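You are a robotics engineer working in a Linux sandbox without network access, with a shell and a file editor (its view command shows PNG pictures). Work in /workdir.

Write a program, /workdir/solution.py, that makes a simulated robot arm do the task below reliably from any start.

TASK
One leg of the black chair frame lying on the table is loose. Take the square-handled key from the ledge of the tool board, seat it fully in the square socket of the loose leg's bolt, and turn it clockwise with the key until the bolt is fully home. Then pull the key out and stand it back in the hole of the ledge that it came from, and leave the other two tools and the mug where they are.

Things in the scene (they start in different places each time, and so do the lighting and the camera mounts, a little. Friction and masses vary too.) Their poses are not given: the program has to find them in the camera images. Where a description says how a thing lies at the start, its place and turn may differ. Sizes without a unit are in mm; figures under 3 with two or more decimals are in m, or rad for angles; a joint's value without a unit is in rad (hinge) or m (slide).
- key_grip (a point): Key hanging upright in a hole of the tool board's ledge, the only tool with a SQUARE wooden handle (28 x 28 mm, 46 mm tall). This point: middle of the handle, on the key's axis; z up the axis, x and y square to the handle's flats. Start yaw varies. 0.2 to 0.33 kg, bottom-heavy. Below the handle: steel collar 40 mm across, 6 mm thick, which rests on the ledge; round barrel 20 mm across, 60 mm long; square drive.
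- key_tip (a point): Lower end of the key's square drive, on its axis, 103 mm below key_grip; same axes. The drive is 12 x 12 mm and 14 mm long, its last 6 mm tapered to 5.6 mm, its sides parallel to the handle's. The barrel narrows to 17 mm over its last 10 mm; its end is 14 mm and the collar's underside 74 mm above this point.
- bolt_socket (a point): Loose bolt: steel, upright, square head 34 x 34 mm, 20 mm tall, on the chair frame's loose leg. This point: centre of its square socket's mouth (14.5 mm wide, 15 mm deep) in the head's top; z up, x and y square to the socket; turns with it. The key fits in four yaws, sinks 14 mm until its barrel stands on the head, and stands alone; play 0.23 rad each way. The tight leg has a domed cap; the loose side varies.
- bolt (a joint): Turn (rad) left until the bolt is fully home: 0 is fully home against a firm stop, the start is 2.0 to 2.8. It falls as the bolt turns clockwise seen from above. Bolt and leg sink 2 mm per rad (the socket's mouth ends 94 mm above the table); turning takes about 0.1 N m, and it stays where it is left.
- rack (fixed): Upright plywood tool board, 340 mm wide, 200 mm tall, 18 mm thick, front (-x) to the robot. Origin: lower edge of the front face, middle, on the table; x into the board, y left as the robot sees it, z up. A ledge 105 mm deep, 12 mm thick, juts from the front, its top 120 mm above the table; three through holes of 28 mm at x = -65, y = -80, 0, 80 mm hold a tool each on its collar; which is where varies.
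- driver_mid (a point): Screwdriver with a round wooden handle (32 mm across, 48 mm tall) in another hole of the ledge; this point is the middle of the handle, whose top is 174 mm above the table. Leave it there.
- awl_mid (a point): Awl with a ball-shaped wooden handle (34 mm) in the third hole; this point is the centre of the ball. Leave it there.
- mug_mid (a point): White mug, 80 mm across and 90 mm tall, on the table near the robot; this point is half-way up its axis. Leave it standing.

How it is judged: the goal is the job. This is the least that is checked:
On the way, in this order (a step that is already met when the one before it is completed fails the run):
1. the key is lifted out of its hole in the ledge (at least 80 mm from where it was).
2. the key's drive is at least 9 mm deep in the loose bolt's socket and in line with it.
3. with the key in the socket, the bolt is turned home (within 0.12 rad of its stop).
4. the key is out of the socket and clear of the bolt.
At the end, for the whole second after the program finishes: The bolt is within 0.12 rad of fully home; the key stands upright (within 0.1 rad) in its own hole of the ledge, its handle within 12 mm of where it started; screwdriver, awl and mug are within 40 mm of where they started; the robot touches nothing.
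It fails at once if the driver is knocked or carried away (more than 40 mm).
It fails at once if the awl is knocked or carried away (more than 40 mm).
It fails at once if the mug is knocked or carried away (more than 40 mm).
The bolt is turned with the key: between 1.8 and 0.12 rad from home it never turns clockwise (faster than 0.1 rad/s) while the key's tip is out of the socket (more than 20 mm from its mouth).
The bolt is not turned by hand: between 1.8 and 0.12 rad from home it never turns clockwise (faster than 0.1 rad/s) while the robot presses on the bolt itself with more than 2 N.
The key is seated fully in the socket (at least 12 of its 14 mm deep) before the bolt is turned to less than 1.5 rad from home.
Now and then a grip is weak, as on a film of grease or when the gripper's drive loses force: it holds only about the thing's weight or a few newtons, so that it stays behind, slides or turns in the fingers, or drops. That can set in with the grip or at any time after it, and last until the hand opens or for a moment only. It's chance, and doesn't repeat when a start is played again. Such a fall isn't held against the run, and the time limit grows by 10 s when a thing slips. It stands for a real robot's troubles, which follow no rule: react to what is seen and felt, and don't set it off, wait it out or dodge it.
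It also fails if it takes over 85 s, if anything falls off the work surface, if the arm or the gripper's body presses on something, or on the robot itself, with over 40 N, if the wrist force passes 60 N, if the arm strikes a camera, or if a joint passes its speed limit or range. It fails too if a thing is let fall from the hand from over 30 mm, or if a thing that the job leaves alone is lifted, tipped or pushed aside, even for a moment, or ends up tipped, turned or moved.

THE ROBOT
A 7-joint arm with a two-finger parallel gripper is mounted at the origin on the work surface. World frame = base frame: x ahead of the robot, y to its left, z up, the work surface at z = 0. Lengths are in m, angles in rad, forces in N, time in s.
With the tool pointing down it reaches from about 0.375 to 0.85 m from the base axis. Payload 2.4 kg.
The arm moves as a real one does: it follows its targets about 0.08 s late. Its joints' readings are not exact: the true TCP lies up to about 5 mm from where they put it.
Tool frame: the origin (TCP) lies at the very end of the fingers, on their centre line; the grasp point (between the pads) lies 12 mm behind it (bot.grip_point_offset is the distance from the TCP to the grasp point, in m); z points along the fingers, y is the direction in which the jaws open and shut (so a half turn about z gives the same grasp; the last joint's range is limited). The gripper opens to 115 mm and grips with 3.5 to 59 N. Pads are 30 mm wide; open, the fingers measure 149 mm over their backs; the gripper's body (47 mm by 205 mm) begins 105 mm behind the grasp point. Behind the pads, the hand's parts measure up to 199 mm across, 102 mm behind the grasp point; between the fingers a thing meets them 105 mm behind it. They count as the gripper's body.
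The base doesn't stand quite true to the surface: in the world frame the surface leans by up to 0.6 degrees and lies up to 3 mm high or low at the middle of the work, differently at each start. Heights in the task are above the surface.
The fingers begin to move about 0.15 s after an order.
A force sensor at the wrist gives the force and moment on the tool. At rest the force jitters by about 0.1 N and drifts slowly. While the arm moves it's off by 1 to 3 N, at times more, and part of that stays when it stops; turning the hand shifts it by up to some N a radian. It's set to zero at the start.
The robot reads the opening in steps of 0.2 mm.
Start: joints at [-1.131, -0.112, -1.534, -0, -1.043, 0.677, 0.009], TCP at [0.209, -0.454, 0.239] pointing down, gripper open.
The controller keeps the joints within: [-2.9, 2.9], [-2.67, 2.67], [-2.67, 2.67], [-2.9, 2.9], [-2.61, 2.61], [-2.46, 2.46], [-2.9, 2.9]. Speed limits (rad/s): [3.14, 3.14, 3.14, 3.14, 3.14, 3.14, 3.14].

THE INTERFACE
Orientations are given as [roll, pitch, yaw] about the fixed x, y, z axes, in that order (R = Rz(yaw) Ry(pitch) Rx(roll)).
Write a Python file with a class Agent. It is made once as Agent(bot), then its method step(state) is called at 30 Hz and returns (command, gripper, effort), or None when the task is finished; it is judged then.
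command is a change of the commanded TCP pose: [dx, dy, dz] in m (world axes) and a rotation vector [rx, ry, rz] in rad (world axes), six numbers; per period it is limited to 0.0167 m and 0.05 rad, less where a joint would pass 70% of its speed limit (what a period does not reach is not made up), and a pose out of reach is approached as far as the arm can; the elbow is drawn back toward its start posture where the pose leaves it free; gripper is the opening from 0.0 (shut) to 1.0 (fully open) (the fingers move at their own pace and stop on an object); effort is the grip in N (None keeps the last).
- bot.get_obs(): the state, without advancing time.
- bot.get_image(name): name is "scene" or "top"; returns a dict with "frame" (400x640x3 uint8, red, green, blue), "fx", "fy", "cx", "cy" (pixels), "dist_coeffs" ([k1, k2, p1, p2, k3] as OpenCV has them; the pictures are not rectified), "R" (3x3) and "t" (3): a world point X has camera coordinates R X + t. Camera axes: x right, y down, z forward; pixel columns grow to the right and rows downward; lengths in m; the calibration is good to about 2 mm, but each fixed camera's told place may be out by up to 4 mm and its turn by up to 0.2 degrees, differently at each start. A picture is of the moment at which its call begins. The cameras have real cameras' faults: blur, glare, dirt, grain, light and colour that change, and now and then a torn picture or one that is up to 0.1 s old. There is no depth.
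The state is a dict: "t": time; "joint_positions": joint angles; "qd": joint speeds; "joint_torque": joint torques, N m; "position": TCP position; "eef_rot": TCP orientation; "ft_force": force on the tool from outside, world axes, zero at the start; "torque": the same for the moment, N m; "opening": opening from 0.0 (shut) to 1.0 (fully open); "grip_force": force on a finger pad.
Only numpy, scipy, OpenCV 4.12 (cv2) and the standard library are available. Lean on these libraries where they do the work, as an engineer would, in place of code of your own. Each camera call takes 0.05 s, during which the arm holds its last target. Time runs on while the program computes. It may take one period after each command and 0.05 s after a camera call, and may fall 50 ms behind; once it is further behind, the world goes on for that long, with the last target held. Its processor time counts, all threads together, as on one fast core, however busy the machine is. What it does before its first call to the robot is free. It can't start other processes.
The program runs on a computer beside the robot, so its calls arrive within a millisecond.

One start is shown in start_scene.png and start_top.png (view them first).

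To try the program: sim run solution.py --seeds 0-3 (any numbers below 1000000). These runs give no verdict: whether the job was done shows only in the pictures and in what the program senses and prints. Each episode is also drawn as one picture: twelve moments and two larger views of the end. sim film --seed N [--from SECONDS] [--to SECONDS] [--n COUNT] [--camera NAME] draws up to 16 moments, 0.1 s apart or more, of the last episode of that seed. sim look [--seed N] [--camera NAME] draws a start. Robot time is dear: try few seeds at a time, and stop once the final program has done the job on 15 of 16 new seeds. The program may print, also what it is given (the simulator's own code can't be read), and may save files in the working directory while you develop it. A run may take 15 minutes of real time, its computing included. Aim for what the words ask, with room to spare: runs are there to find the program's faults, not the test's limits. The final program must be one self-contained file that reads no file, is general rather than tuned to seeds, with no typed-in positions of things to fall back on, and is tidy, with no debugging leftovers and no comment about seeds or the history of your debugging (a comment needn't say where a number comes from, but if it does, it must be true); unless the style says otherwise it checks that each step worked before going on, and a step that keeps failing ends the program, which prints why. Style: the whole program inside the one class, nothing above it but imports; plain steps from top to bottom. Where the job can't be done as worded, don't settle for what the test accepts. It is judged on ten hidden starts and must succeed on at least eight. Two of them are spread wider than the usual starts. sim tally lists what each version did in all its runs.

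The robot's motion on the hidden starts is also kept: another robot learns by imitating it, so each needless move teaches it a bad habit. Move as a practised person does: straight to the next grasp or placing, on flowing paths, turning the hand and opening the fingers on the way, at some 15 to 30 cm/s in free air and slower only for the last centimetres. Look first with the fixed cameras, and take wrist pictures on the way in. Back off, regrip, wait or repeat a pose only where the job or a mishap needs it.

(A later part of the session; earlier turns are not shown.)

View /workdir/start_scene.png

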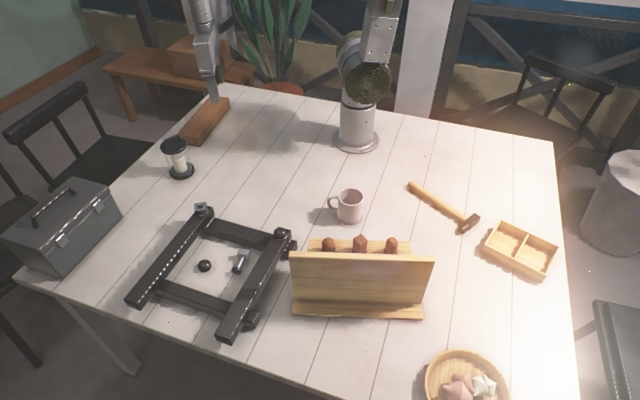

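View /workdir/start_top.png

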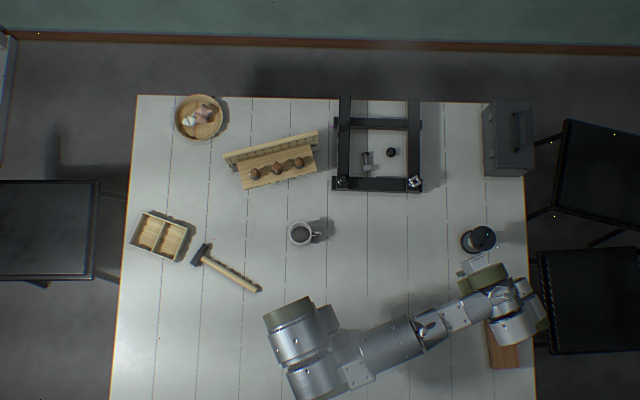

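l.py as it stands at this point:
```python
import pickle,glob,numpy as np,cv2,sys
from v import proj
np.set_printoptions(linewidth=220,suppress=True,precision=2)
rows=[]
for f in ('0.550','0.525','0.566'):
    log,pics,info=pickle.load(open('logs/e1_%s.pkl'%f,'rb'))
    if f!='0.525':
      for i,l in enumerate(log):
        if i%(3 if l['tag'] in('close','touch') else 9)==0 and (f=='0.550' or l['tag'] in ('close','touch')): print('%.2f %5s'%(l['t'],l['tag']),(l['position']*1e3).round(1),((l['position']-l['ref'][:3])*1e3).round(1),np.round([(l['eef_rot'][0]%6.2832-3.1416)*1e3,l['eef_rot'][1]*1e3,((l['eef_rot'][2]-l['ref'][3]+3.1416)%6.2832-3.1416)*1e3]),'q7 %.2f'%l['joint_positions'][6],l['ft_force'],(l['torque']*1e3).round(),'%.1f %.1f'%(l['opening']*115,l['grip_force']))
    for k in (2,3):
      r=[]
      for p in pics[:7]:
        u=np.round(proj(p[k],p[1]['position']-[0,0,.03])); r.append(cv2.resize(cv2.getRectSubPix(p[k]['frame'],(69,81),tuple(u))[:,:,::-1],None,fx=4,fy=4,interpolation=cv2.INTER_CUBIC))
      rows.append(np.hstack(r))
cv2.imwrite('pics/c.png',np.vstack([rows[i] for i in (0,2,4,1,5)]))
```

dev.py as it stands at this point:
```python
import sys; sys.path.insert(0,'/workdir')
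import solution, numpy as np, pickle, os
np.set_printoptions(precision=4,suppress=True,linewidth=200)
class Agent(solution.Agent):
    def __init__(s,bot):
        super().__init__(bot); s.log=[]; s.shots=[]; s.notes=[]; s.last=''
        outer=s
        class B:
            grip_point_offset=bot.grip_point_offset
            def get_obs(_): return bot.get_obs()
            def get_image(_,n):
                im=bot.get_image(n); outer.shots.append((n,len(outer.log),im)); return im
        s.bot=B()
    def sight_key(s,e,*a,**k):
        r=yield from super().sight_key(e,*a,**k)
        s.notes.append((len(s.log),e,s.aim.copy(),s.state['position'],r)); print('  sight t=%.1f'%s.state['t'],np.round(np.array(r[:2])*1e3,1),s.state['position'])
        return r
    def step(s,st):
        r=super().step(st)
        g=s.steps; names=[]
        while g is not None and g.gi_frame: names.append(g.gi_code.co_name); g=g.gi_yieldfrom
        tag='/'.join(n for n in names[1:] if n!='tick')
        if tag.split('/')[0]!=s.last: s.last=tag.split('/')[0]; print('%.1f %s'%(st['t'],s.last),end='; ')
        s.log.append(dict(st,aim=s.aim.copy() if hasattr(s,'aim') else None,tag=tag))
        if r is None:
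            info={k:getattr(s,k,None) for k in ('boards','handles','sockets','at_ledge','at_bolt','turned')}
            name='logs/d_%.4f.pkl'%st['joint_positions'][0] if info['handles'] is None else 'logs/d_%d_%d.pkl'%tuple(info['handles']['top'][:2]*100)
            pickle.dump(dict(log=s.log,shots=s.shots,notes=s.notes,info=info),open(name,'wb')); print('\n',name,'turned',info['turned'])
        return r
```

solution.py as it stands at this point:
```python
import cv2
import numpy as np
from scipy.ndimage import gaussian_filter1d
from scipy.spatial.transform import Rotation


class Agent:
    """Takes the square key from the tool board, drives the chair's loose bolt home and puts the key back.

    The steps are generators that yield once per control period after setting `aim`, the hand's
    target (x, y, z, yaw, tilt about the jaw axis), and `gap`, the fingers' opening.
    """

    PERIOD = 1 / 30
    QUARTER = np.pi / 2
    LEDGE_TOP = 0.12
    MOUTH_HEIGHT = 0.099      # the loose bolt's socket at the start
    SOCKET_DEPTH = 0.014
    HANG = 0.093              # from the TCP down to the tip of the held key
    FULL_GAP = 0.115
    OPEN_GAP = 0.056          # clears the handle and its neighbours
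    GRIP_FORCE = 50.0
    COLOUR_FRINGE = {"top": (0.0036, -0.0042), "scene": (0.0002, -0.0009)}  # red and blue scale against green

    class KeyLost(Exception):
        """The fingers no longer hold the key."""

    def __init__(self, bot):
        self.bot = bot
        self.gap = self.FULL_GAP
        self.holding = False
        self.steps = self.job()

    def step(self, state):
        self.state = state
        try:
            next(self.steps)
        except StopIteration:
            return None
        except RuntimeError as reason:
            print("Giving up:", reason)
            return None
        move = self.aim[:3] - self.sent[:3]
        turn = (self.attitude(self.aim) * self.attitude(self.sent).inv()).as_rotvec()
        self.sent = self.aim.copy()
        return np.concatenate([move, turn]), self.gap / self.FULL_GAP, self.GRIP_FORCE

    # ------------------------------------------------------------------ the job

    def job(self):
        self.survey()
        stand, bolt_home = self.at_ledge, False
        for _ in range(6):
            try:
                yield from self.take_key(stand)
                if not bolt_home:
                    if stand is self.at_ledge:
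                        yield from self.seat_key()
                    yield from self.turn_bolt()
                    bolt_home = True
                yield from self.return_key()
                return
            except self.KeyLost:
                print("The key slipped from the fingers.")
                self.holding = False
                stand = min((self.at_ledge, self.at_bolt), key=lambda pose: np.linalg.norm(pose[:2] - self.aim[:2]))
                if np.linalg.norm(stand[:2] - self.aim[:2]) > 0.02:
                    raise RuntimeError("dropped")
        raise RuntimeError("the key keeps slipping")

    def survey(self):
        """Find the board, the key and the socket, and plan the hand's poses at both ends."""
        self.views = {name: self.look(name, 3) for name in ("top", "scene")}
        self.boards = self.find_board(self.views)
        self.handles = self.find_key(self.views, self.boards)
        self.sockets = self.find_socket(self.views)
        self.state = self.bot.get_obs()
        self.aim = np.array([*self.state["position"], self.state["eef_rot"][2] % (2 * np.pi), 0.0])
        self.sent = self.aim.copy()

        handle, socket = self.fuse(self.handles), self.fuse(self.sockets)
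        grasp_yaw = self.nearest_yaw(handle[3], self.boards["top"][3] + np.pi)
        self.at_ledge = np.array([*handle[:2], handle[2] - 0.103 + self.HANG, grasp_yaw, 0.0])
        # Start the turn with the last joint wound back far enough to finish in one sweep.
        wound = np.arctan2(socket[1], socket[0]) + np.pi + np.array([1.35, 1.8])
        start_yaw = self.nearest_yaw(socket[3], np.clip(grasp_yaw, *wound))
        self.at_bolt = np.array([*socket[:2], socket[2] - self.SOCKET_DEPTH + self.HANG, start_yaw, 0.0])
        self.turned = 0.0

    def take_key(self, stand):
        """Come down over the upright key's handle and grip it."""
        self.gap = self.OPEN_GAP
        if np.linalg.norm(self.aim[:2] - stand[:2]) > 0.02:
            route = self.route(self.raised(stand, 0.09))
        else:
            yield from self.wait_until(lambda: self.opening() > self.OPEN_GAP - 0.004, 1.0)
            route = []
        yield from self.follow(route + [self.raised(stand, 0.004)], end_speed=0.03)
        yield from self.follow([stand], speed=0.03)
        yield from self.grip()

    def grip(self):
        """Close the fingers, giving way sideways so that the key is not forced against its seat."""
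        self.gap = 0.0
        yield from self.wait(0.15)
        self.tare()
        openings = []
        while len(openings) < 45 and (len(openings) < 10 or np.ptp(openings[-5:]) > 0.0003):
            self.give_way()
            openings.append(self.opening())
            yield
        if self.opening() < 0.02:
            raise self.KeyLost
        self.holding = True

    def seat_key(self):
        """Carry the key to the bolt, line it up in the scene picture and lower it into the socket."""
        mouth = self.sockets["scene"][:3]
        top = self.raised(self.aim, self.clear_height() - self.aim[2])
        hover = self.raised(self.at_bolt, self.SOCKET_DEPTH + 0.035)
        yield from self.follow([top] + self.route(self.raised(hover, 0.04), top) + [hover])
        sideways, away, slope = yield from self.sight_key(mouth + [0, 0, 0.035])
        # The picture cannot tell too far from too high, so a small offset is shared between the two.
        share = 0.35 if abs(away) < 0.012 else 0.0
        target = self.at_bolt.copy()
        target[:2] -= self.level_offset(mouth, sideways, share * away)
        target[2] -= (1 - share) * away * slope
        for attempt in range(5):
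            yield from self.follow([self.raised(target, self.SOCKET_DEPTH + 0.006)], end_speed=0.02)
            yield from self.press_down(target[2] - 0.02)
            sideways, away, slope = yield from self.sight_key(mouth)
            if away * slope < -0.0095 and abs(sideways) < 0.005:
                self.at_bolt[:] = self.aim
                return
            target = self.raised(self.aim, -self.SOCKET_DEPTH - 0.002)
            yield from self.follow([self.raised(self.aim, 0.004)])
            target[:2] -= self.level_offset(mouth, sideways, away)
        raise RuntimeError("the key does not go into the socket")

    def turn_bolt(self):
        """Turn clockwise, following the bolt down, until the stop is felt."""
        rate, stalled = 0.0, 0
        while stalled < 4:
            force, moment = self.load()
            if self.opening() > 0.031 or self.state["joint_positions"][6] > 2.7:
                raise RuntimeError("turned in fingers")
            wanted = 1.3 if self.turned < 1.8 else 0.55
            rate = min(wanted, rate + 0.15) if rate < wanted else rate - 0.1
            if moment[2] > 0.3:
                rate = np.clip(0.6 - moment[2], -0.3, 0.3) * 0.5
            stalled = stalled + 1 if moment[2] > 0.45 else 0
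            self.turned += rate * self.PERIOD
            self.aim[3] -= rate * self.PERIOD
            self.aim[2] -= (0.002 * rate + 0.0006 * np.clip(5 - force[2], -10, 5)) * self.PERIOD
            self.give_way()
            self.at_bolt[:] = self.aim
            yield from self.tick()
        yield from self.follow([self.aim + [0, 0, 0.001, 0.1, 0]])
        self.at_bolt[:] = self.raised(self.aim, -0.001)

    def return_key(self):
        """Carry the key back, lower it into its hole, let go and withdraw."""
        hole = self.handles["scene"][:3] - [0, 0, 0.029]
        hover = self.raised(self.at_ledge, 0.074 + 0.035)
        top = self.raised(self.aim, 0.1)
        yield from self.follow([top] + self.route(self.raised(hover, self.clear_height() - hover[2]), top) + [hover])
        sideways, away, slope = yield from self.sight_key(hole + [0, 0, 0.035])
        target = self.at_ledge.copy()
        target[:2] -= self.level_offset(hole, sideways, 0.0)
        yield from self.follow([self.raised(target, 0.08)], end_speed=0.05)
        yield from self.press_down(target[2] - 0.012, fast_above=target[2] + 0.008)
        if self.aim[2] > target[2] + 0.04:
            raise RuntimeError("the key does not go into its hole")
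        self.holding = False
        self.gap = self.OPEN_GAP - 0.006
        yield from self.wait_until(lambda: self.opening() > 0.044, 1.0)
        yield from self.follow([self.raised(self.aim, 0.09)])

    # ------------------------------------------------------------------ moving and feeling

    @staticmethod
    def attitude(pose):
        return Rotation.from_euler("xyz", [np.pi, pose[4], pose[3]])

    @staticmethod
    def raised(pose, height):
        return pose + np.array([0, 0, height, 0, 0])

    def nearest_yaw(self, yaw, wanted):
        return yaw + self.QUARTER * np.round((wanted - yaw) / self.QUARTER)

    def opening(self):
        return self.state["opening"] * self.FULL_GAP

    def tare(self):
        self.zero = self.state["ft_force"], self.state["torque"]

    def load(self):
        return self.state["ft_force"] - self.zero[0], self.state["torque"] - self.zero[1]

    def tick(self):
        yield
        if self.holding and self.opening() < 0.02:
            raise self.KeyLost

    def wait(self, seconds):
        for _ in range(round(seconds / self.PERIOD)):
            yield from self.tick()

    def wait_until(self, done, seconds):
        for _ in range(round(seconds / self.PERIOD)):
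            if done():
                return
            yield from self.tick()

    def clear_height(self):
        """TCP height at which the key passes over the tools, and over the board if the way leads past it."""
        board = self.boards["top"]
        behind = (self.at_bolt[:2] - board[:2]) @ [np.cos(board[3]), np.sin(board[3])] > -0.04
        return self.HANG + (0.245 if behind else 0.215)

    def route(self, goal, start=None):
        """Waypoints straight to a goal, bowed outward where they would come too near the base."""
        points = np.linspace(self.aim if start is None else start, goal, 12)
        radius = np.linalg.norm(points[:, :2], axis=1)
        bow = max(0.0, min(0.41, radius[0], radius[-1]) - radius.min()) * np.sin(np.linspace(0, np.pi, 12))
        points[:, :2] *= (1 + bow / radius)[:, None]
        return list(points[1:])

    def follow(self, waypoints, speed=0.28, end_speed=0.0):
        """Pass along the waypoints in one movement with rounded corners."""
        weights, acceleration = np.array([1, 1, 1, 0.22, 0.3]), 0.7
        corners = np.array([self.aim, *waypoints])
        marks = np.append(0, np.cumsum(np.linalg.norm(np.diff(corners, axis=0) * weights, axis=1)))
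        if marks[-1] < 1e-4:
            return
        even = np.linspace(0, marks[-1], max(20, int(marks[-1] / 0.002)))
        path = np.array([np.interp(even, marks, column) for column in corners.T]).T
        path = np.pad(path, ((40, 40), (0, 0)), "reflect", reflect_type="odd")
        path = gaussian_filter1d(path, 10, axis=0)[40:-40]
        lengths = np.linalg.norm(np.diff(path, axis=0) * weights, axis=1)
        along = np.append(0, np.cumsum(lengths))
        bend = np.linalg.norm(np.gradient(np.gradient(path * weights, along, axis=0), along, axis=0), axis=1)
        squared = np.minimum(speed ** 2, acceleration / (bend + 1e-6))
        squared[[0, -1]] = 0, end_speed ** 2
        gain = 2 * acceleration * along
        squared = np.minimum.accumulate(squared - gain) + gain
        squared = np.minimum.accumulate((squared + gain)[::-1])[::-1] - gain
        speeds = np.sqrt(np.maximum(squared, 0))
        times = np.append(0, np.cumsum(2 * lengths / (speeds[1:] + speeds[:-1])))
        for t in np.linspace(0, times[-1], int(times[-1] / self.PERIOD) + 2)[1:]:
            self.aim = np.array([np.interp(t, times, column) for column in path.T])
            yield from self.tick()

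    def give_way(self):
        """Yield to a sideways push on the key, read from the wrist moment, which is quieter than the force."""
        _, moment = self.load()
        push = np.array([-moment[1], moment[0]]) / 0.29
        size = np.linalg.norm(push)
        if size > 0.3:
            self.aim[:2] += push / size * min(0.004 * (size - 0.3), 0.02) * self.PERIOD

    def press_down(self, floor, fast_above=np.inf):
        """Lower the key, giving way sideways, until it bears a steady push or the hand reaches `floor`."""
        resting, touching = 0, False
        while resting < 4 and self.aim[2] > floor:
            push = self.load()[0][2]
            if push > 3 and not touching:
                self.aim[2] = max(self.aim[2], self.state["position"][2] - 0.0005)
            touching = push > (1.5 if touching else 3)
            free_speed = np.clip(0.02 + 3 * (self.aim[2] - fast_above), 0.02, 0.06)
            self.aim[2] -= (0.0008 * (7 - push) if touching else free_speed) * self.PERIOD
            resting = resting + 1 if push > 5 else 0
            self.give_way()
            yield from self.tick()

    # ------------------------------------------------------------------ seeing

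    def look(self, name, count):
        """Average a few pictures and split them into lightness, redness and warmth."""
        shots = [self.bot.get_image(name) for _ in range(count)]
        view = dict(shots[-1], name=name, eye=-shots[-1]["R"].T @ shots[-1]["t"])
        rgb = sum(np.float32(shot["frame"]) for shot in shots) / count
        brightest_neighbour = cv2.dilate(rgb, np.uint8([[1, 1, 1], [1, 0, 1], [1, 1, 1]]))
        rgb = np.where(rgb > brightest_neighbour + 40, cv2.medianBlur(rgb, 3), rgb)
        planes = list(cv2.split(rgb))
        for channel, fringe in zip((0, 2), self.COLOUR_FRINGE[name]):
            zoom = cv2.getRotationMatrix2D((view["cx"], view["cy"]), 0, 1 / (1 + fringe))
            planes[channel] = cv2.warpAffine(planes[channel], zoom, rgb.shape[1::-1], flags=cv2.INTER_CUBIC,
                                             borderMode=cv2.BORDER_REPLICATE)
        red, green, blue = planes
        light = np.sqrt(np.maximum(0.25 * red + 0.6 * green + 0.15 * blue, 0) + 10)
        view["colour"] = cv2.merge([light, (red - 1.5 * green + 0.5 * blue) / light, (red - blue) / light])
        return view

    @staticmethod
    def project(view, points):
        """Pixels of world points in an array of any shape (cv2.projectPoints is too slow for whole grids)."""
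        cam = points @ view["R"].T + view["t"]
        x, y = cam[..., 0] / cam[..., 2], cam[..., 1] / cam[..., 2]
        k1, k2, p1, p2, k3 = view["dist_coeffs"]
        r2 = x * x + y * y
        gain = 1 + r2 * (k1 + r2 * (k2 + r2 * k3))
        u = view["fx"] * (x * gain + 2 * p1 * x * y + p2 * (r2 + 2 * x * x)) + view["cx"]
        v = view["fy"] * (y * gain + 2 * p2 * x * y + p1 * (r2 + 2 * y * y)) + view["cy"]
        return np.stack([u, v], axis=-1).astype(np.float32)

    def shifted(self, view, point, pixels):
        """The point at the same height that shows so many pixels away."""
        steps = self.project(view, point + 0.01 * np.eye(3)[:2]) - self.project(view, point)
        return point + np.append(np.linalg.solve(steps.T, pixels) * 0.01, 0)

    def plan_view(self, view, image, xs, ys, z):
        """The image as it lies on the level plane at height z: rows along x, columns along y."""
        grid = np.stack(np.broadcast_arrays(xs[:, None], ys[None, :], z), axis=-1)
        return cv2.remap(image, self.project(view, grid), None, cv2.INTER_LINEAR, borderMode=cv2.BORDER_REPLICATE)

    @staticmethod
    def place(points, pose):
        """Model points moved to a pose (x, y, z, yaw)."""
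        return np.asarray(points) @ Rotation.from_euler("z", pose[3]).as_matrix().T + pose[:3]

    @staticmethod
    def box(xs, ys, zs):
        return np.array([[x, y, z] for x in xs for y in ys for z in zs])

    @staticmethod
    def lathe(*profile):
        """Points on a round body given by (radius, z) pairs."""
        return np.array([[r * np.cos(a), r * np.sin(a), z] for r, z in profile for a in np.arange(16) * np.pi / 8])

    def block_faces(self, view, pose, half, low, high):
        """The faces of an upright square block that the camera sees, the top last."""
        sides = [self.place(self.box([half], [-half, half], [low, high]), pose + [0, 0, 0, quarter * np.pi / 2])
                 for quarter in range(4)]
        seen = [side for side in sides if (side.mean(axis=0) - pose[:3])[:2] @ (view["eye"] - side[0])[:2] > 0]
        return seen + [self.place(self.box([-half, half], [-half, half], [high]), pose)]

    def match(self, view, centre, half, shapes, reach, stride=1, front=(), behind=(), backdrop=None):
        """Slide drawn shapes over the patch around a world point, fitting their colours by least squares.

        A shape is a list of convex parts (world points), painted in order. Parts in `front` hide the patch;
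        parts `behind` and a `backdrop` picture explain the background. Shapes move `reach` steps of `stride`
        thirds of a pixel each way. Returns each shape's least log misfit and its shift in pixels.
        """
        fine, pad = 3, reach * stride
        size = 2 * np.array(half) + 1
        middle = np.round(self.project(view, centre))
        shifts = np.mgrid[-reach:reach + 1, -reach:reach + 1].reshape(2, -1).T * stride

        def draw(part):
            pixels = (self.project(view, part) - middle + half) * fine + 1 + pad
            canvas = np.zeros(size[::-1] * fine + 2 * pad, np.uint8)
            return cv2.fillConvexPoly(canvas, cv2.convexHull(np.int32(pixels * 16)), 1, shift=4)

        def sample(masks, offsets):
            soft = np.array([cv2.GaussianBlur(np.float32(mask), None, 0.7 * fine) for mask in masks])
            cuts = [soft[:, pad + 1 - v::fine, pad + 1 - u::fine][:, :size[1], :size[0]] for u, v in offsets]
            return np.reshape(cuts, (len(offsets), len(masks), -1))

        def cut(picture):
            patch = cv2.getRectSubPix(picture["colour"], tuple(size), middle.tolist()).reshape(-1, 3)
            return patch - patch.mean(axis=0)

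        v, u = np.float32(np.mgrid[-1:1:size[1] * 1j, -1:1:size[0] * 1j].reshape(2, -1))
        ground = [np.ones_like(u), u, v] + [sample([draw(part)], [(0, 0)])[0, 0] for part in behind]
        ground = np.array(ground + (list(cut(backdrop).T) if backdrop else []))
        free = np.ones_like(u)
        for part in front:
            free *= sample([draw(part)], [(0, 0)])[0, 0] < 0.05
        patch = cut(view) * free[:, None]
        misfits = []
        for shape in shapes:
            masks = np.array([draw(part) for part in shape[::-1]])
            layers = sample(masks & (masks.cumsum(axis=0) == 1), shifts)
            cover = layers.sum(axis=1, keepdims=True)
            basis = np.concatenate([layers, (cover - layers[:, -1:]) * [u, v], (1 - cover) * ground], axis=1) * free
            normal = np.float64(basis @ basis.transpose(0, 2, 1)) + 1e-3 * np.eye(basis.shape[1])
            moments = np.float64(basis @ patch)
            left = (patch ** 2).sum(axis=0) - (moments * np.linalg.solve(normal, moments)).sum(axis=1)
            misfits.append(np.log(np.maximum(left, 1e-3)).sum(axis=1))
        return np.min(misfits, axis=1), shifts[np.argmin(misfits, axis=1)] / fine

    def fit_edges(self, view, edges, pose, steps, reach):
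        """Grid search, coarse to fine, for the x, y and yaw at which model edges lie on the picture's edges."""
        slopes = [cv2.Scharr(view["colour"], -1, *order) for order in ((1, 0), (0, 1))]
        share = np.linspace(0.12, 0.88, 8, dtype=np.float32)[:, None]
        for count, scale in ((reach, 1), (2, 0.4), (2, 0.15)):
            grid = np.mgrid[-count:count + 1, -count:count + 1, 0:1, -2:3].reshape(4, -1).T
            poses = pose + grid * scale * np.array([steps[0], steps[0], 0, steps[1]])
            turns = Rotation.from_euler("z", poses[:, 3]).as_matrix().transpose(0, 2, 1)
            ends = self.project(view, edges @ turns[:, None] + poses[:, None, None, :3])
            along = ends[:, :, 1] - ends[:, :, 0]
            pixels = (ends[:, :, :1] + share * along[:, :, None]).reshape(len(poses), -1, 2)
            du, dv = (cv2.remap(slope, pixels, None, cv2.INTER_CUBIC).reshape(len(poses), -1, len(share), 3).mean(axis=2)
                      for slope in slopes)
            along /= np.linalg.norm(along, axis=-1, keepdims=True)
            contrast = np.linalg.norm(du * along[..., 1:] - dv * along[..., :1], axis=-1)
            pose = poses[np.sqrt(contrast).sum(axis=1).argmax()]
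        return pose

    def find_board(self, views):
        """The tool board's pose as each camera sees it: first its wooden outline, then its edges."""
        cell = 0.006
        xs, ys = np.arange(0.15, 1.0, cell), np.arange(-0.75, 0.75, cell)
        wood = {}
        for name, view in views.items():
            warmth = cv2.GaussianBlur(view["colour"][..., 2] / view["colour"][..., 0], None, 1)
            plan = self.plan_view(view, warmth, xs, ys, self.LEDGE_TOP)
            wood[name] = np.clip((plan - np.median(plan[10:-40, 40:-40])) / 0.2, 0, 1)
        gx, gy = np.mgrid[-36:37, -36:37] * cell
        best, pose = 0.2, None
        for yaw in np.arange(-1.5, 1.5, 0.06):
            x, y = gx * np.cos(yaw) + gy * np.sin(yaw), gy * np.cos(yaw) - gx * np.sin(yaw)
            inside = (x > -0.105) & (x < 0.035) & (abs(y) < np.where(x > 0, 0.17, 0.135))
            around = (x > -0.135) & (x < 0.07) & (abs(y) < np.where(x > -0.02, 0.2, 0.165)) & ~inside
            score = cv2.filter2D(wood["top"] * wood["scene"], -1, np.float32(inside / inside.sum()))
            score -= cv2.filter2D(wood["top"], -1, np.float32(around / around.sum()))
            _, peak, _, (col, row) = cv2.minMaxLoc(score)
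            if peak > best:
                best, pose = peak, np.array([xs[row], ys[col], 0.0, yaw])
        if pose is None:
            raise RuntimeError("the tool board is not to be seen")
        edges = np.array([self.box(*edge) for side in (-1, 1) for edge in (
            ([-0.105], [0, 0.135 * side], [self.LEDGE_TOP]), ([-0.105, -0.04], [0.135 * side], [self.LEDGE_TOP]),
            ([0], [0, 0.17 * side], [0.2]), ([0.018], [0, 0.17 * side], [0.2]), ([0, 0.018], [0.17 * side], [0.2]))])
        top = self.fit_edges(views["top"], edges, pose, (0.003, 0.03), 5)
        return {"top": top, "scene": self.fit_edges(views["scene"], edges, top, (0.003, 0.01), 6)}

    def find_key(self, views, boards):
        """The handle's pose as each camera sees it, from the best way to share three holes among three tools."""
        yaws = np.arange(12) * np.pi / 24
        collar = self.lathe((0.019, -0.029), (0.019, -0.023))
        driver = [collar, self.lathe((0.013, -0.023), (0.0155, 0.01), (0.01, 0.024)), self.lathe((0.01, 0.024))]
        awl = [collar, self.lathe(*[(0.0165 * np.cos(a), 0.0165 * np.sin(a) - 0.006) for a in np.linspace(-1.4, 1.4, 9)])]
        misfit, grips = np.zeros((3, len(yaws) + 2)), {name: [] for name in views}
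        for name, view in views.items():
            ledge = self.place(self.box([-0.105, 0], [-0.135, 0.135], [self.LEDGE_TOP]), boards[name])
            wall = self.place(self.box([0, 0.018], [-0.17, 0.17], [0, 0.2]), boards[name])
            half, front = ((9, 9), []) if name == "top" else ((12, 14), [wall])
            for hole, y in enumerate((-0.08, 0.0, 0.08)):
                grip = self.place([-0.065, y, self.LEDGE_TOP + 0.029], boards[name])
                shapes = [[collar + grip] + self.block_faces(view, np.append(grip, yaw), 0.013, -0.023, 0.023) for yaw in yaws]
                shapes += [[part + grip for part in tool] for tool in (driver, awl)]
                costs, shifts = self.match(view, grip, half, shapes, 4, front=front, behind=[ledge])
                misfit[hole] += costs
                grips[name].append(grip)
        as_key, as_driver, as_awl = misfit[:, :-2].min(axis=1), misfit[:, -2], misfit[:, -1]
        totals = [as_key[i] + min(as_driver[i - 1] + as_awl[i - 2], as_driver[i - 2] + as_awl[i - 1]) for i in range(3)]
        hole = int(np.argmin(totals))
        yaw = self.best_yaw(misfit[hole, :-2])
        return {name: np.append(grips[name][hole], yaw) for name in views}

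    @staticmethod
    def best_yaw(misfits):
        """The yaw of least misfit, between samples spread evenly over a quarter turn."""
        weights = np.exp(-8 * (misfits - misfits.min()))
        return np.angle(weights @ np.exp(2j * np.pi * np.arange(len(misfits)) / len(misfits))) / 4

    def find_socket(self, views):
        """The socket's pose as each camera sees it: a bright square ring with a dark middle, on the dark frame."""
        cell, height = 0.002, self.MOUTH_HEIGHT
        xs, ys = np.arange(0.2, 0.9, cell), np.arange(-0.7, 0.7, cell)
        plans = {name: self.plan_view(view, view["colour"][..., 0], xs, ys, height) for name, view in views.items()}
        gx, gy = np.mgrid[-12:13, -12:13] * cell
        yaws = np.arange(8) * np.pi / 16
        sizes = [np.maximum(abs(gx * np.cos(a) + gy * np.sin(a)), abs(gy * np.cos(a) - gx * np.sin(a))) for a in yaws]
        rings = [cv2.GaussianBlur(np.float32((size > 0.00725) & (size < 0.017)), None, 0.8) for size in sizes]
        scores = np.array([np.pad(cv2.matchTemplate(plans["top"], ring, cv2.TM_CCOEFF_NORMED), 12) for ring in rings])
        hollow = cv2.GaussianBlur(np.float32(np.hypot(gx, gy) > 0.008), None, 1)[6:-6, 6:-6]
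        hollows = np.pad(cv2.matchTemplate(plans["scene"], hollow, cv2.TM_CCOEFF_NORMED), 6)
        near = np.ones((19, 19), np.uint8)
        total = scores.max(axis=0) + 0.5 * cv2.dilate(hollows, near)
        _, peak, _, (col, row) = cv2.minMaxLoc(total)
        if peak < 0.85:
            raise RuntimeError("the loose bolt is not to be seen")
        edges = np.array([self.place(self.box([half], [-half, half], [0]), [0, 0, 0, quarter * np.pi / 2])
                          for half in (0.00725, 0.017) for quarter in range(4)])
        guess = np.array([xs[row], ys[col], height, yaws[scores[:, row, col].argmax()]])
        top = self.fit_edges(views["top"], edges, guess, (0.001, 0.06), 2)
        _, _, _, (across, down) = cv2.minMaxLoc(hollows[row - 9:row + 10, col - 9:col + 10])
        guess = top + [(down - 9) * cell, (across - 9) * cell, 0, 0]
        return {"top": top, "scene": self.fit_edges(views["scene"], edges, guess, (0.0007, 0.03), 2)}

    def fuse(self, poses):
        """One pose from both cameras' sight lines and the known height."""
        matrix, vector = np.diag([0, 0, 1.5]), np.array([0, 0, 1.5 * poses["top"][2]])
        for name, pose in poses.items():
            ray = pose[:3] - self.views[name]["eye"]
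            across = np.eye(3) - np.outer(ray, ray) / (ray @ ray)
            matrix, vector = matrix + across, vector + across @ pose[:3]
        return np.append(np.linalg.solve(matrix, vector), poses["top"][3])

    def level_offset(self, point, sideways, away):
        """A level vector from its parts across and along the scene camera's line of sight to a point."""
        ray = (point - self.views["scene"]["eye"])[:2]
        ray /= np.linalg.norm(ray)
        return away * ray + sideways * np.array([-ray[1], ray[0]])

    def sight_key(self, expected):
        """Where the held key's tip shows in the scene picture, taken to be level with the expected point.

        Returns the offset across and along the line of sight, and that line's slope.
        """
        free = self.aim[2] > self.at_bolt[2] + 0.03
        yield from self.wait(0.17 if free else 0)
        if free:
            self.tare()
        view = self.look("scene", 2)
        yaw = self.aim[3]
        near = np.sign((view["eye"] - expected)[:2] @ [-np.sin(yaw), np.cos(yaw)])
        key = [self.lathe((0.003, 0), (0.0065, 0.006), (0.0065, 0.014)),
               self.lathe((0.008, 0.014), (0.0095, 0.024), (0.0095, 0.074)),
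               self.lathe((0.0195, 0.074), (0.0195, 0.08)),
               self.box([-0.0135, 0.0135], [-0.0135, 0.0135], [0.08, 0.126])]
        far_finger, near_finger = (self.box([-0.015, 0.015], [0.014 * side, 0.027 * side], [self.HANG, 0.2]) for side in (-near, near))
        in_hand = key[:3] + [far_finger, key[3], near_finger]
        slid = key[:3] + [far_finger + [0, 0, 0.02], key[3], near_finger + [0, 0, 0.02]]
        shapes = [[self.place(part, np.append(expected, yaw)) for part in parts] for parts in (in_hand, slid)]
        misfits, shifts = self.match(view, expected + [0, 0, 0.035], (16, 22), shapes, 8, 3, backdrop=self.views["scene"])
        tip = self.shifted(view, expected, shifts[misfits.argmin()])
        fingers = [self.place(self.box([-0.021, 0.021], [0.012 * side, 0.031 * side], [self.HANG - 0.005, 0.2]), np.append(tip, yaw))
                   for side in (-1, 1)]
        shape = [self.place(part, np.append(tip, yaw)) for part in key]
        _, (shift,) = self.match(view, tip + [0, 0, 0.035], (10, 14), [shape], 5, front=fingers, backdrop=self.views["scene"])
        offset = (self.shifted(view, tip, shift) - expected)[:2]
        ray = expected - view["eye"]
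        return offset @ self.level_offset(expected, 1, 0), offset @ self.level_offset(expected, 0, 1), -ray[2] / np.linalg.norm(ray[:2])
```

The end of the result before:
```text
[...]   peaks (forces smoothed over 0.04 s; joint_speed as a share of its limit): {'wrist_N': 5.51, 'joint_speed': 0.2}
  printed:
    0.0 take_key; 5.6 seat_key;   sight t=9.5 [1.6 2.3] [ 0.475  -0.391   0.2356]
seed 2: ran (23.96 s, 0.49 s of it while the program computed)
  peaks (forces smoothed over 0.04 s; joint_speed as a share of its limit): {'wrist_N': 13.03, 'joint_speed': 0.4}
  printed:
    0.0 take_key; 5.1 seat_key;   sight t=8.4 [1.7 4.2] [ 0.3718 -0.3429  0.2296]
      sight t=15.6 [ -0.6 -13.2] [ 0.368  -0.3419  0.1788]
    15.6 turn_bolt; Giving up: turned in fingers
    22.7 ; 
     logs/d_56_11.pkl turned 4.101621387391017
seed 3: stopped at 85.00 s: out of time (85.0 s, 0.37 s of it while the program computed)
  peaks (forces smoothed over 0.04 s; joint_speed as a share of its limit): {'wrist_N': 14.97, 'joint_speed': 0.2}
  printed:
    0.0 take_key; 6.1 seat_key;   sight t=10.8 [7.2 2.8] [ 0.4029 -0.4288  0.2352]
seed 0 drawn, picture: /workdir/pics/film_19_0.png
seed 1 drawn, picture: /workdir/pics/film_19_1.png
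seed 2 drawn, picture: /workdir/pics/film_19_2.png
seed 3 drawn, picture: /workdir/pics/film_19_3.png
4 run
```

```bash
cd /workdir; cat > l.py <<'E'
import pickle,numpy as np,sys
np.set_printoptions(linewidth=220,suppress=True,precision=1)
d=pickle.load(open('logs/d_%s.pkl'%sys.argv[1],'rb')); a,b,n=float(sys.argv[2]),float(sys.argv[3]),int(sys.argv[4])
for i,l in enumerate(d['log']):
    if a<=l['t']<=b and i%n==0: print('%.2f %s'%(l['t'],l['tag'][-22:]),l['position']*1e3,(l['position']-l['aim'][:3])*1e3,'yaw %.2f %.0f q7 %.2f'%(l['aim'][3],((l['eef_rot'][2]-l['aim'][3]+3.1416)%6.2832-3.1416)*1e3,l['joint_positions'][6]),l['ft_force'],np.int32(l['torque']*1e3),'%.1f %.1f'%(l['opening']*115,l['grip_force']))
E
python3 l.py 56_11 8 23 5
```

```text
8.15 seat_key/follow [ 371.4 -342.2  241.3] [ 0.7 -1.  13.5] yaw 3.75 -0 q7 -1.34 [ 0.2 -1.5 -3.4] [ -7 -23  -2] 27.8 50.0
8.32 ght_key/sight_key/wait [ 370.5 -341.6  228.6] [-0.1 -0.3  2.5] yaw 3.75 1 q7 -1.34 [-0.1  0.6 -4.1] [  5 -32  -8] 27.8 50.0
8.66 seat_key/follow [ 371.3 -342.8  229.2] [ 0.6 -1.7  6.4] yaw 3.75 0 q7 -1.34 [-0.1  0.6 -3.5] [63 15 -7] 27.8 50.0
8.82 seat_key/follow [ 373.  -344.4  222.1] [ 2.2 -4.7 18.3] yaw 3.75 0 q7 -1.34 [-0.1 -0.8 -1.5] [ -54 -107   -2] 27.8 50.0
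8.99 seat_key/press_down [ 368.8 -340.4  199.2] [-2.1 -1.4  4.7] yaw 3.75 -2 q7 -1.34 [-2.1  0.6 -4.4] [124  71   1] 27.8 50.0
9.16 seat_key/press_down [ 370.7 -342.3  196.1] [-0.1 -3.3  4.9] yaw 3.75 -3 q7 -1.34 [ 0.2 -0.6 -3.2] [-13 -64   0] 27.8 50.0
9.32 seat_key/press_down [ 370.8 -341.4  193.1] [ 0.  -2.4  5.3] yaw 3.75 -2 q7 -1.34 [-0.1  0.7 -3.2] [64 20  1] 27.8 50.0
9.49 seat_key/press_down [ 371.4 -341.1  189.8] [ 0.7 -2.2  5.4] yaw 3.75 -1 q7 -1.34 [-0.1  0.1 -3.2] [ 31 -21   6] 27.8 50.0
9.66 seat_key/press_down [ 370.8 -341.2  186.5] [ 0.8 -1.9  0.6] yaw 3.75 -1 q7 -1.34 [-1.5 -0.7  2. ] [-293  600   -1] 27.8 50.0
9.82 seat_key/press_down [ 370.5 -341.   185.9] [ 1.9 -0.7  3.3] yaw 3.75 1 q7 -1.34 [-2.2 -1.  -3.2] [-381  740    5] 27.8 50.0
9.99 seat_key/press_down [ 370.  -341.   184.2] [2.6 0.1 4.9] yaw 3.75 3 q7 -1.34 [-1.7 -0.3 -2.2] [-271  388   12] 27.8 50.0
10.16 seat_key/press_down [ 369.1 -341.2  180.6] [ 1.9 -0.1  4.6] yaw 3.75 2 q7 -1.34 [-0.3  0.5 -3.2] [19 -8  0] 27.8 50.0
10.32 seat_key/press_down [ 368.9 -341.9  178.9] [ 1.7 -0.9  1.4] yaw 3.75 1 q7 -1.34 [-0.   0.2 -1.1] [89 29 -2] 27.8 50.0
10.49 seat_key/press_down [ 368.8 -342.1  178.9] [ 1.6 -1.4  1.1] yaw 3.75 0 q7 -1.34 [-0.2  0.8 -0.3] [202 -61  -5] 27.8 50.0
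10.66 seat_key/press_down [ 368.8 -342.1  178.9] [ 1.7 -1.6  1.7] yaw 3.75 0 q7 -1.34 [ 0.   0.9 -0. ] [195 -33   2] 27.8 50.0
10.82 seat_key/press_down [ 368.6 -342.1  179. ] [ 1.5 -1.8  4.6] yaw 3.75 0 q7 -1.34 [-0.2  0.2 -3.2] [15  7  1] 27.8 50.0
10.99 seat_key/press_down [ 368.6 -342.1  178.8] [ 1.5 -1.7  0.5] yaw 3.75 0 q7 -1.34 [0.2 0.3 4.3] [77 10 -1] 27.8 50.0
11.16 seat_key/press_down [ 367.8 -342.   179. ] [ 0.7 -1.7  3.4] yaw 3.75 -0 q7 -1.34 [-0.2  0.6 -2.3] [52 20  0] 27.8 50.0
11.32 seat_key/press_down [ 367.8 -342.   179. ] [ 0.7 -1.7  6.7] yaw 3.75 -0 q7 -1.34 [-0.3  0.4 -2. ] [ 67 -11   8] 27.8 50.0
11.49 seat_key/press_down [ 367.7 -342.   179. ] [ 0.7 -1.9  1.6] yaw 3.75 -1 q7 -1.34 [-0.3  0.6 -1.6] [131   1  -8] 27.8 50.0
11.66 seat_key/press_down [ 367.7 -342.   179. ] [ 0.7 -1.9  4.9] yaw 3.75 -1 q7 -1.34 [-0.1  0.4 -1.9] [ 46 -72   3] 27.8 50.0
11.82 seat_key/press_down [ 367.7 -342.   178.9] [ 0.7 -1.9  0.6] yaw 3.75 -1 q7 -1.34 [-0.1  0.6  3.4] [136  -1  -5] 27.8 50.0
11.99 seat_key/press_down [ 367.7 -342.   179. ] [ 0.6 -2.1  2.3] yaw 3.75 -1 q7 -1.34 [ 0.3  0.3 -1.4] [  41 -187   -7] 27.8 50.0
12.16 seat_key/press_down [ 367.7 -342.   179. ] [ 0.5 -2.2  5.6] yaw 3.75 -1 q7 -1.34 [ 0.5  0.4 -1.6] [  50 -187   -2] 27.8 50.0
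12.32 seat_key/press_down [ 367.7 -342.   178.9] [ 0.4 -2.3  0.6] yaw 3.75 -1 q7 -1.34 [0.4 0.6 3.3] [152 -69  -7] 27.8 50.0
12.49 seat_key/press_down [ 367.6 -342.   179. ] [ 0.2 -2.4  3.4] yaw 3.75 -2 q7 -1.34 [ 0.6 -0.1 -1.5] [   3 -201    3] 27.8 50.0
12.66 seat_key/press_down [ 367.8 -341.9  178.9] [ 0.3 -2.2  6.7] yaw 3.75 -1 q7 -1.34 [ 0.2 -0.3 -1. ] [-126  -64    6] 27.8 50.0
12.82 seat_key/press_down [ 367.8 -341.8  179. ] [ 0.5 -2.   1. ] yaw 3.75 -1 q7 -1.34 [-0.3 -0.3 -0.9] [-161   31    5] 27.8 50.0
12.99 seat_key/press_down [ 367.8 -341.7  179. ] [ 0.5 -1.6  4.3] yaw 3.75 -0 q7 -1.34 [ 0.1 -0.8 -1.6] [-261  -77   13] 27.8 50.0
13.16 seat_key/press_down [ 367.8 -341.8  179. ] [ 0.5 -1.3  7.6] yaw 3.75 -0 q7 -1.34 [-0.  -0.6 -1.1] [-219  -57   24] 27.8 50.0
13.32 seat_key/press_down [ 367.9 -341.7  179. ] [ 0.7 -1.3  2.2] yaw 3.75 0 q7 -1.34 [ 0.1  0.2 -3.2] [-35 -73   7] 27.8 50.0
13.49 seat_key/press_down [ 367.9 -341.7  179.1] [ 0.7 -1.2  5.5] yaw 3.75 1 q7 -1.34 [-0.1 -0.2 -3.1] [-89 -87   1] 27.8 50.0
13.66 seat_key/press_down [ 368.  -341.7  178.8] [ 0.8 -1.4  0.5] yaw 3.75 1 q7 -1.34 [-0.4  0.9  5.3] [219 151 -11] 27.8 50.0
13.82 seat_key/press_down [ 368.  -341.7  179. ] [ 1.  -1.5  2.7] yaw 3.75 1 q7 -1.34 [ 0.   0.  -2.2] [-34   8  -3] 27.8 50.0
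13.99 seat_key/press_down [ 368.  -341.8  179. ] [ 1.  -1.5  6.1] yaw 3.75 1 q7 -1.34 [ 0.1  0.4 -2. ] [  1 -25  -3] 27.8 50.0
14.16 seat_key/press_down [ 368.  -341.8  178.9] [ 1.1 -1.6  0.7] yaw 3.75 1 q7 -1.34 [0.1 0.8 1.8] [128 100  -2] 27.8 50.0
14.32 seat_key/press_down [ 368.  -341.8  178.9] [ 1.1 -1.7  1.4] yaw 3.75 1 q7 -1.34 [ 0.3  0.5 -0.5] [-28 -46  -3] 27.8 50.0
14.49 seat_key/press_down [ 368.  -341.7  178.9] [ 1.1 -1.6  2. ] yaw 3.75 1 q7 -1.34 [ 0.6  0.1 -0.6] [-123 -117   -6] 27.8 50.0
14.66 seat_key/press_down [ 367.9 -341.8  178.9] [ 0.9 -1.6  2.7] yaw 3.75 1 q7 -1.34 [ 1.   0.6 -0.3] [ -25 -236   -6] 27.8 50.0
14.82 seat_key/press_down [ 367.8 -341.8  178.9] [ 0.5 -1.6  3.4] yaw 3.75 0 q7 -1.34 [ 0.8  0.4 -0.6] [  -3 -251    6] 27.8 50.0
14.99 seat_key/press_down [ 367.8 -341.8  178.9] [ 0.3 -1.6  4. ] yaw 3.75 1 q7 -1.34 [ 0.8  0.4 -0.5] [ -13 -237    0] 27.8 50.0
15.16 seat_key/press_down [ 367.8 -341.8  178.9] [ 0.2 -1.6  4.7] yaw 3.75 0 q7 -1.34 [ 0.5  0.4 -0.4] [-101 -174    0] 27.8 50.0
15.32 seat_key/press_down [ 367.9 -341.8  178.9] [ 0.1 -1.5  5.4] yaw 3.75 -0 q7 -1.34 [ 0.5  0.4 -0.4] [-105 -160    9] 27.8 50.0
15.49 seat_key/press_down [ 368.  -341.9  178.8] [ 0.4 -1.7  5.6] yaw 3.75 -0 q7 -1.34 [-0.4  1.3  4.7] [209 158  -6] 27.8 50.0
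15.82 turn_bolt [ 368.1 -342.   178.8] [ 1.1 -2.5  5.1] yaw 3.70 40 q7 -1.33 [-0.9  1.9  9.8] [306 310   3] 27.8 50.0
15.99 turn_bolt [ 368.8 -342.6  178.7] [ 2.2 -3.4  4.5] yaw 3.52 114 q7 -1.23 [-0.3 -0.5 11.1] [58 25 35] 27.8 50.0
16.16 turn_bolt [ 369.5 -343.4  178.7] [ 2.7 -4.   4.2] yaw 3.32 128 q7 -1.04 [-0.1 -0.9  7.9] [-423 -287  117] 27.8 50.0
16.32 turn_bolt [ 369.7 -344.4  178.4] [ 2.6 -3.2  3.9] yaw 3.11 130 q7 -0.83 [ 1.1 -2.9  5.5] [-1132  -121   135] 27.8 50.0
16.49 turn_bolt [ 369.6 -345.8  177.9] [ 2.4 -2.4  3.5] yaw 2.90 129 q7 -0.63 [ 0.8 -3.9  8.1] [-819  -94  115] 27.8 50.0
16.66 turn_bolt [ 369.3 -347.1  177.5] [ 2.2 -2.4  3. ] yaw 2.69 130 q7 -0.42 [ 0.4 -2.1  6.7] [-701   16  127] 27.8 50.0
16.82 turn_bolt [ 368.8 -348.3  177.1] [ 2.  -2.2  2.6] yaw 2.48 129 q7 -0.22 [-1.2 -2.5  7. ] [-716  177  124] 27.8 50.0
16.99 turn_bolt [ 368.1 -349.4  176.7] [ 1.8 -2.   2.2] yaw 2.27 130 q7 -0.01 [ 0.4 -2.5  4.2] [-626  245  121] 27.8 50.0
17.16 turn_bolt [ 367.1 -350.4  176.3] [ 1.6 -1.8  2. ] yaw 2.07 129 q7 0.19 [-2.7 -1.9  5.9] [-546  322  124] 27.8 50.0
17.32 turn_bolt [ 366.1 -351.1  175.9] [ 1.3 -1.6  1.8] yaw 1.86 124 q7 0.40 [-0.7 -0.4  4.6] [-449  376  117] 27.8 50.0
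17.49 turn_bolt [ 365.  -351.5  175.5] [ 1.1 -1.4  1.6] yaw 1.73 78 q7 0.58 [-0.7 -1.7  2. ] [-257  365  107] 27.8 50.0
17.66 turn_bolt [ 364.4 -351.8  175.3] [ 1.1 -1.5  1.6] yaw 1.65 53 q7 0.68 [-1.5 -0.9  1.4] [-52 288 110] 27.8 50.0
17.82 turn_bolt [ 363.9 -351.9  175.2] [ 1.3 -1.6  1.9] yaw 1.56 54 q7 0.77 [-0.3  0.1  0.5] [ 26 336  98] 27.8 50.0
17.99 turn_bolt [ 363.4 -351.9  175. ] [ 1.5 -1.8  2.1] yaw 1.48 52 q7 0.85 [-1.5 -0.4 -0.1] [122 394 110] 27.8 50.0
18.16 turn_bolt [ 362.9 -352.   174.8] [ 1.9 -2.2  2.1] yaw 1.39 54 q7 0.93 [-0.5 -0.1  4. ] [238 417 107] 27.8 50.0
18.32 turn_bolt [ 362.4 -351.8  174.6] [ 2.3 -2.6  1.8] yaw 1.31 52 q7 1.02 [-0.4  0.3  5.1] [209 351  99] 27.8 50.0
18.49 turn_bolt [ 361.8 -351.6  174.5] [ 2.3 -2.6  1.7] yaw 1.23 54 q7 1.10 [-0.3  0.4  2.3] [ 80 228  96] 27.8 50.0
18.66 turn_bolt [ 361.3 -351.4  174.3] [ 2.2 -2.6  1.7] yaw 1.15 52 q7 1.18 [-0.5 -0.8  3.4] [ 64 220 100] 27.8 50.0
18.82 turn_bolt [ 360.8 -351.2  174.1] [ 2.2 -2.5  1.7] yaw 1.06 54 q7 1.26 [-0.   0.6  2.3] [ 90 194  94] 27.8 50.0
18.99 turn_bolt [ 360.4 -350.9  174. ] [ 2.  -2.4  1.7] yaw 0.98 52 q7 1.35 [-0.   0.4  2. ] [ 98 175 101] 27.8 50.0
19.16 turn_bolt [ 360.  -350.7  173.8] [ 2.  -2.4  1.7] yaw 0.89 54 q7 1.43 [-1.1  0.4  3.6] [149 183 106] 27.8 50.0
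19.32 turn_bolt [ 359.6 -350.3  173.7] [ 2.  -2.3  1.7] yaw 0.81 54 q7 1.51 [-0.9 -0.1  3.4] [167 200 225] 27.8 50.0
19.49 turn_bolt [ 359.2 -350.   173.7] [ 2.1 -2.3  1.8] yaw 0.76 26 q7 1.59 [-0.8 -0.2  3.1] [195 181 313] 27.8 50.0
19.66 turn_bolt [ 358.8 -349.7  173.8] [ 1.9 -2.2  1.9] yaw 0.74 20 q7 1.62 [ 0.4 -0.5  0.4] [   8 -114  315] 27.8 50.0
19.82 turn_bolt [ 358.6 -349.5  173.8] [ 1.3 -1.9  2.4] yaw 0.71 15 q7 1.65 [ 0.9 -0.7 -1.7] [-105 -361  341] 27.8 50.0
19.99 turn_bolt [ 358.5 -349.4  173.8] [ 0.7 -1.7  2.9] yaw 0.69 14 q7 1.67 [ 0.7 -1.  -1.9] [ -59 -329  345] 27.8 50.0
20.16 turn_bolt [ 358.4 -349.3  173.8] [ 0.3 -1.7  3.4] yaw 0.67 13 q7 1.69 [ 0.5 -0.4 -1.3] [   2 -294  345] 27.8 50.0
20.32 turn_bolt [ 358.4 -349.3  173.8] [-0.1 -1.7  3.8] yaw 0.64 21 q7 1.72 [ 0.6 -0.7 -0.8] [  85 -251  289] 27.8 50.0
20.49 turn_bolt [ 358.3 -349.1  173.8] [-0.4 -1.8  4.2] yaw 0.61 14 q7 1.76 [ 0.2  0.7 -0.7] [ 178 -186  319] 27.8 50.0
20.66 turn_bolt [ 358.2 -349.   173.8] [-0.6 -2.2  4.5] yaw 0.58 13 q7 1.79 [-0.1  1.1  1.1] [406 -37 310] 27.8 50.0
20.82 turn_bolt [ 358.3 -348.7  173.7] [-0.1 -2.7  4.3] yaw 0.53 29 q7 1.82 [-2.6  0.4  7.9] [346 417 255] 27.8 50.0
20.99 turn_bolt [ 358.2 -348.4  173.6] [ 1.  -3.2  3.5] yaw 0.46 43 q7 1.87 [-2.1  0.7 12.8] [441 524 228] 27.8 50.0
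21.16 turn_bolt [ 357.9 -347.9  173.6] [ 1.6 -3.7  2.8] yaw 0.38 48 q7 1.95 [-2.3  0.5  9.2] [432 337 160] 27.8 50.0
21.32 turn_bolt [ 357.5 -347.4  173.6] [ 1.6 -3.8  2.4] yaw 0.30 46 q7 2.04 [-0.8  1.3  7.5] [343  45  77] 27.8 50.0
21.49 turn_bolt [ 357.3 -346.8  173.7] [ 1.5 -3.9  2.2] yaw 0.21 46 q7 2.12 [-0.3 -0.2  5.7] [262 -13  -4] 27.8 50.0
21.66 turn_bolt [ 357.3 -346.3  173.7] [ 1.5 -3.7  2.1] yaw 0.13 44 q7 2.21 [-1.3  0.3  6.3] [256 -30 -52] 27.8 50.0
21.82 turn_bolt [ 357.2 -345.8  173.7] [ 1.4 -3.7  2. ] yaw 0.04 46 q7 2.29 [ 0.1 -0.7  4.7] [281 -79 -51] 27.8 50.0
21.99 turn_bolt [ 357.2 -345.3  173.7] [ 1.4 -3.6  1.9] yaw -0.04 45 q7 2.37 [ 0.3 -0.4  4.3] [265 -72 -22] 27.8 50.0
22.16 turn_bolt [ 357.2 -344.8  173.7] [ 1.4 -3.6  1.8] yaw -0.12 47 q7 2.46 [-1.1 -0.   5.1] [228 -92   0] 27.8 50.0
22.32 turn_bolt [ 357.3 -344.6  173.7] [ 1.4 -3.6  1.8] yaw -0.20 45 q7 2.54 [-0.3 -0.2  4.6] [143 -35  -2] 27.8 50.0
22.49 turn_bolt [ 357.3 -344.4  173.7] [ 1.4 -3.6  1.8] yaw -0.29 47 q7 2.63 [-0.8  0.5  3.5] [132 -79  -4] 27.8 50.0
22.66  [ 357.4 -344.3  173.7] [ 1.5 -3.6  1.8] yaw -0.36 30 q7 2.71 [-0.6 -0.2  3.8] [139 -86  -1] 27.8 50.0
```

```bash
cd /workdir; python3 - <<'E'
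s=open('solution.py').read()
def R(a,b):
    global s
    assert a in s,a
    s=s.replace(a,b)
R('''        self.state = self.bot.get_obs()
        self.aim = np.array([*self.state["position"], self.state["eef_rot"][2] % (2 * np.pi), 0.0])
        self.sent = self.aim.copy()

''','\n')
R('''        self.holding = False
        self.steps''','''        self.holding = False
        self.aim = np.array([*self.START_TCP, bot.get_obs()["eef_rot"][2] % (2 * np.pi), 0.0])
        self.sent = self.aim.copy()
        self.steps''')
R('''    LEDGE_TOP = 0.12
''','''    START_TCP = (0.209, -0.454, 0.239)  # the controller's first target; the arm sags a little below it
    LEDGE_TOP = 0.12
''')
a=s.index("        rate, stalled = 0.0, 0"); b=s.index("    def return_key")
s=s[:a]+'''        rate, moments = 0.0, []
        while True:
            force, moment = self.load()
            moments.append(moment[2])
            if self.turned > 1.8 and min(moments[-2:]) > np.clip(np.median(moments) + 0.1, 0.19, 0.26):
                break
            if self.opening() > 0.031 or self.state["joint_positions"][6] > 2.7:
                raise RuntimeError("turned in fingers")
            rate += np.clip((1.3 if self.turned < 1.9 else 0.8) - rate, -0.05, 0.15)
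            self.turned += rate * self.PERIOD
            self.aim[3] -= rate * self.PERIOD
            self.aim[2] -= (0.002 * rate + 0.0005 * np.clip(5 - force[2], -10, 5)) * self.PERIOD
            self.give_way()
            self.at_bolt[:] = self.aim
            yield from self.tick()
        yield from self.follow([self.aim + [0, 0, 0.001, 0.3, 0]])
        self.at_bolt[:] = self.raised(self.aim, -0.001)

'''+s[b:]
a=s.index("        resting, touching = 0"); b=s.index("    # ------------------------------------------------------------------ seeing")
s=s[:a]+'''        speed, resting = 0.02, 0
        for _ in range(round(6 / self.PERIOD)):
            push = self.load()[0][2]
            resting = resting + 1 if push > 5 else 0
            if resting == 5 or self.aim[2] < floor:
                return
            if push > 3:
                self.aim[2] += 0.04 * speed if speed > 0.012 else 0  # take back what the target ran ahead
                speed = 0.0006 * (8 - push)
            else:
                speed = min(speed + 0.002 + 0.1 * speed, np.clip(0.02 + 3 * (self.aim[2] - fast_above), 0.02, 0.08))
            self.aim[2] -= speed * self.PERIOD
            self.give_way()
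            yield from self.tick()

'''+s[b:]
R("min(0.004 * (size - 0.3), 0.02)","min(0.005 * (size - 0.3), 0.02)")
open('solution.py','w').write(s)
E
sed -i "s/        if r is None:/        if st['t']>70: r=None\n        if r is None:/" dev.py
sim run dev.py --seeds 0-3
```

```text
seed 0: ran (24.37 s, 0.61 s of it while the program computed)
  peaks (forces smoothed over 0.04 s; joint_speed as a share of its limit): {'wrist_N': 12.59, 'joint_speed': 0.41}
  printed:
    0.0 take_key; 5.6 seat_key;   sight t=9.8 [-2.7  9.5] [ 0.4646 -0.4051  0.2293]
      sight t=11.9 [ -1.  -12.8] [ 0.4656 -0.4073  0.1758]
    11.9 turn_bolt; 14.9 return_key;   sight t=19.7 [1.8 7.7] [0.5456 0.324  0.2512]
    23.1 ; 
     logs/d_54_32.pkl turned 2.548333333333338
seed 1: ran (24.12 s, 0.49 s of it while the program computed)
  peaks (forces smoothed over 0.04 s; joint_speed as a share of its limit): {'wrist_N': 13.34, 'joint_speed': 0.41}
  printed:
    0.0 take_key; 5.6 seat_key;   sight t=9.5 [-1.2  1.2] [ 0.4722 -0.3857  0.2263]
      sight t=11.3 [ -0.1 -17.3] [ 0.4725 -0.3869  0.177 ]
    11.3 turn_bolt; 14.9 return_key;   sight t=19.5 [0.6 3.4] [0.5293 0.2714 0.2468]
    22.8 ; 
     logs/d_52_27.pkl turned 3.0550000000000077
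seed 2: ran (22.92 s, 0.52 s of it while the program computed)
  peaks (forces smoothed over 0.04 s; joint_speed as a share of its limit): {'wrist_N': 11.46, 'joint_speed': 0.41}
  printed:
    0.0 take_key; 5.2 seat_key;   sight t=8.5 [0.4 5.7] [ 0.3709 -0.3415  0.2261]
      sight t=10.5 [ -0.6 -13.3] [ 0.369  -0.342   0.1753]
    10.5 turn_bolt; 14.0 return_key;   sight t=18.3 [1.9 3.5] [0.5648 0.1129 0.2492]
    21.6 ; 
     logs/d_56_11.pkl turned 2.9483333333333404
seed 3: ran (18.74 s, 0.57 s of it while the program computed)
  peaks (forces smoothed over 0.04 s; joint_speed as a share of its limit): {'wrist_N': 14.09, 'joint_speed': 0.2}
  printed:
    0.0 take_key; 6.1 seat_key;   sight t=10.8 [3.6 5.1] [ 0.4001 -0.4233  0.2257]
      sight t=12.8 [-1.5 -4.4] [ 0.395  -0.4225  0.1737]
      sight t=14.3 [-2.3 -6.5] [ 0.3956 -0.4208  0.1738]
      sight t=15.4 [-1.5 -4.4] [ 0.3946 -0.4223  0.1737]
      sight t=16.1 [-1.8 -2.7] [ 0.3943 -0.4226  0.1738]
      sight t=17.1 [-1.2 -6.1] [ 0.3958 -0.4211  0.1738]
    Giving up: the key does not go into the socket
    17.4 ; 
     logs/d_50_44.pkl turned 0.0
seed 0 drawn, picture: /workdir/pics/film_23_0.png
seed 1 drawn, picture: /workdir/pics/film_23_1.png
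seed 2 drawn, picture: /workdir/pics/film_23_2.png
seed 3 drawn, picture: /workdir/pics/film_23_3.png
4 run
```

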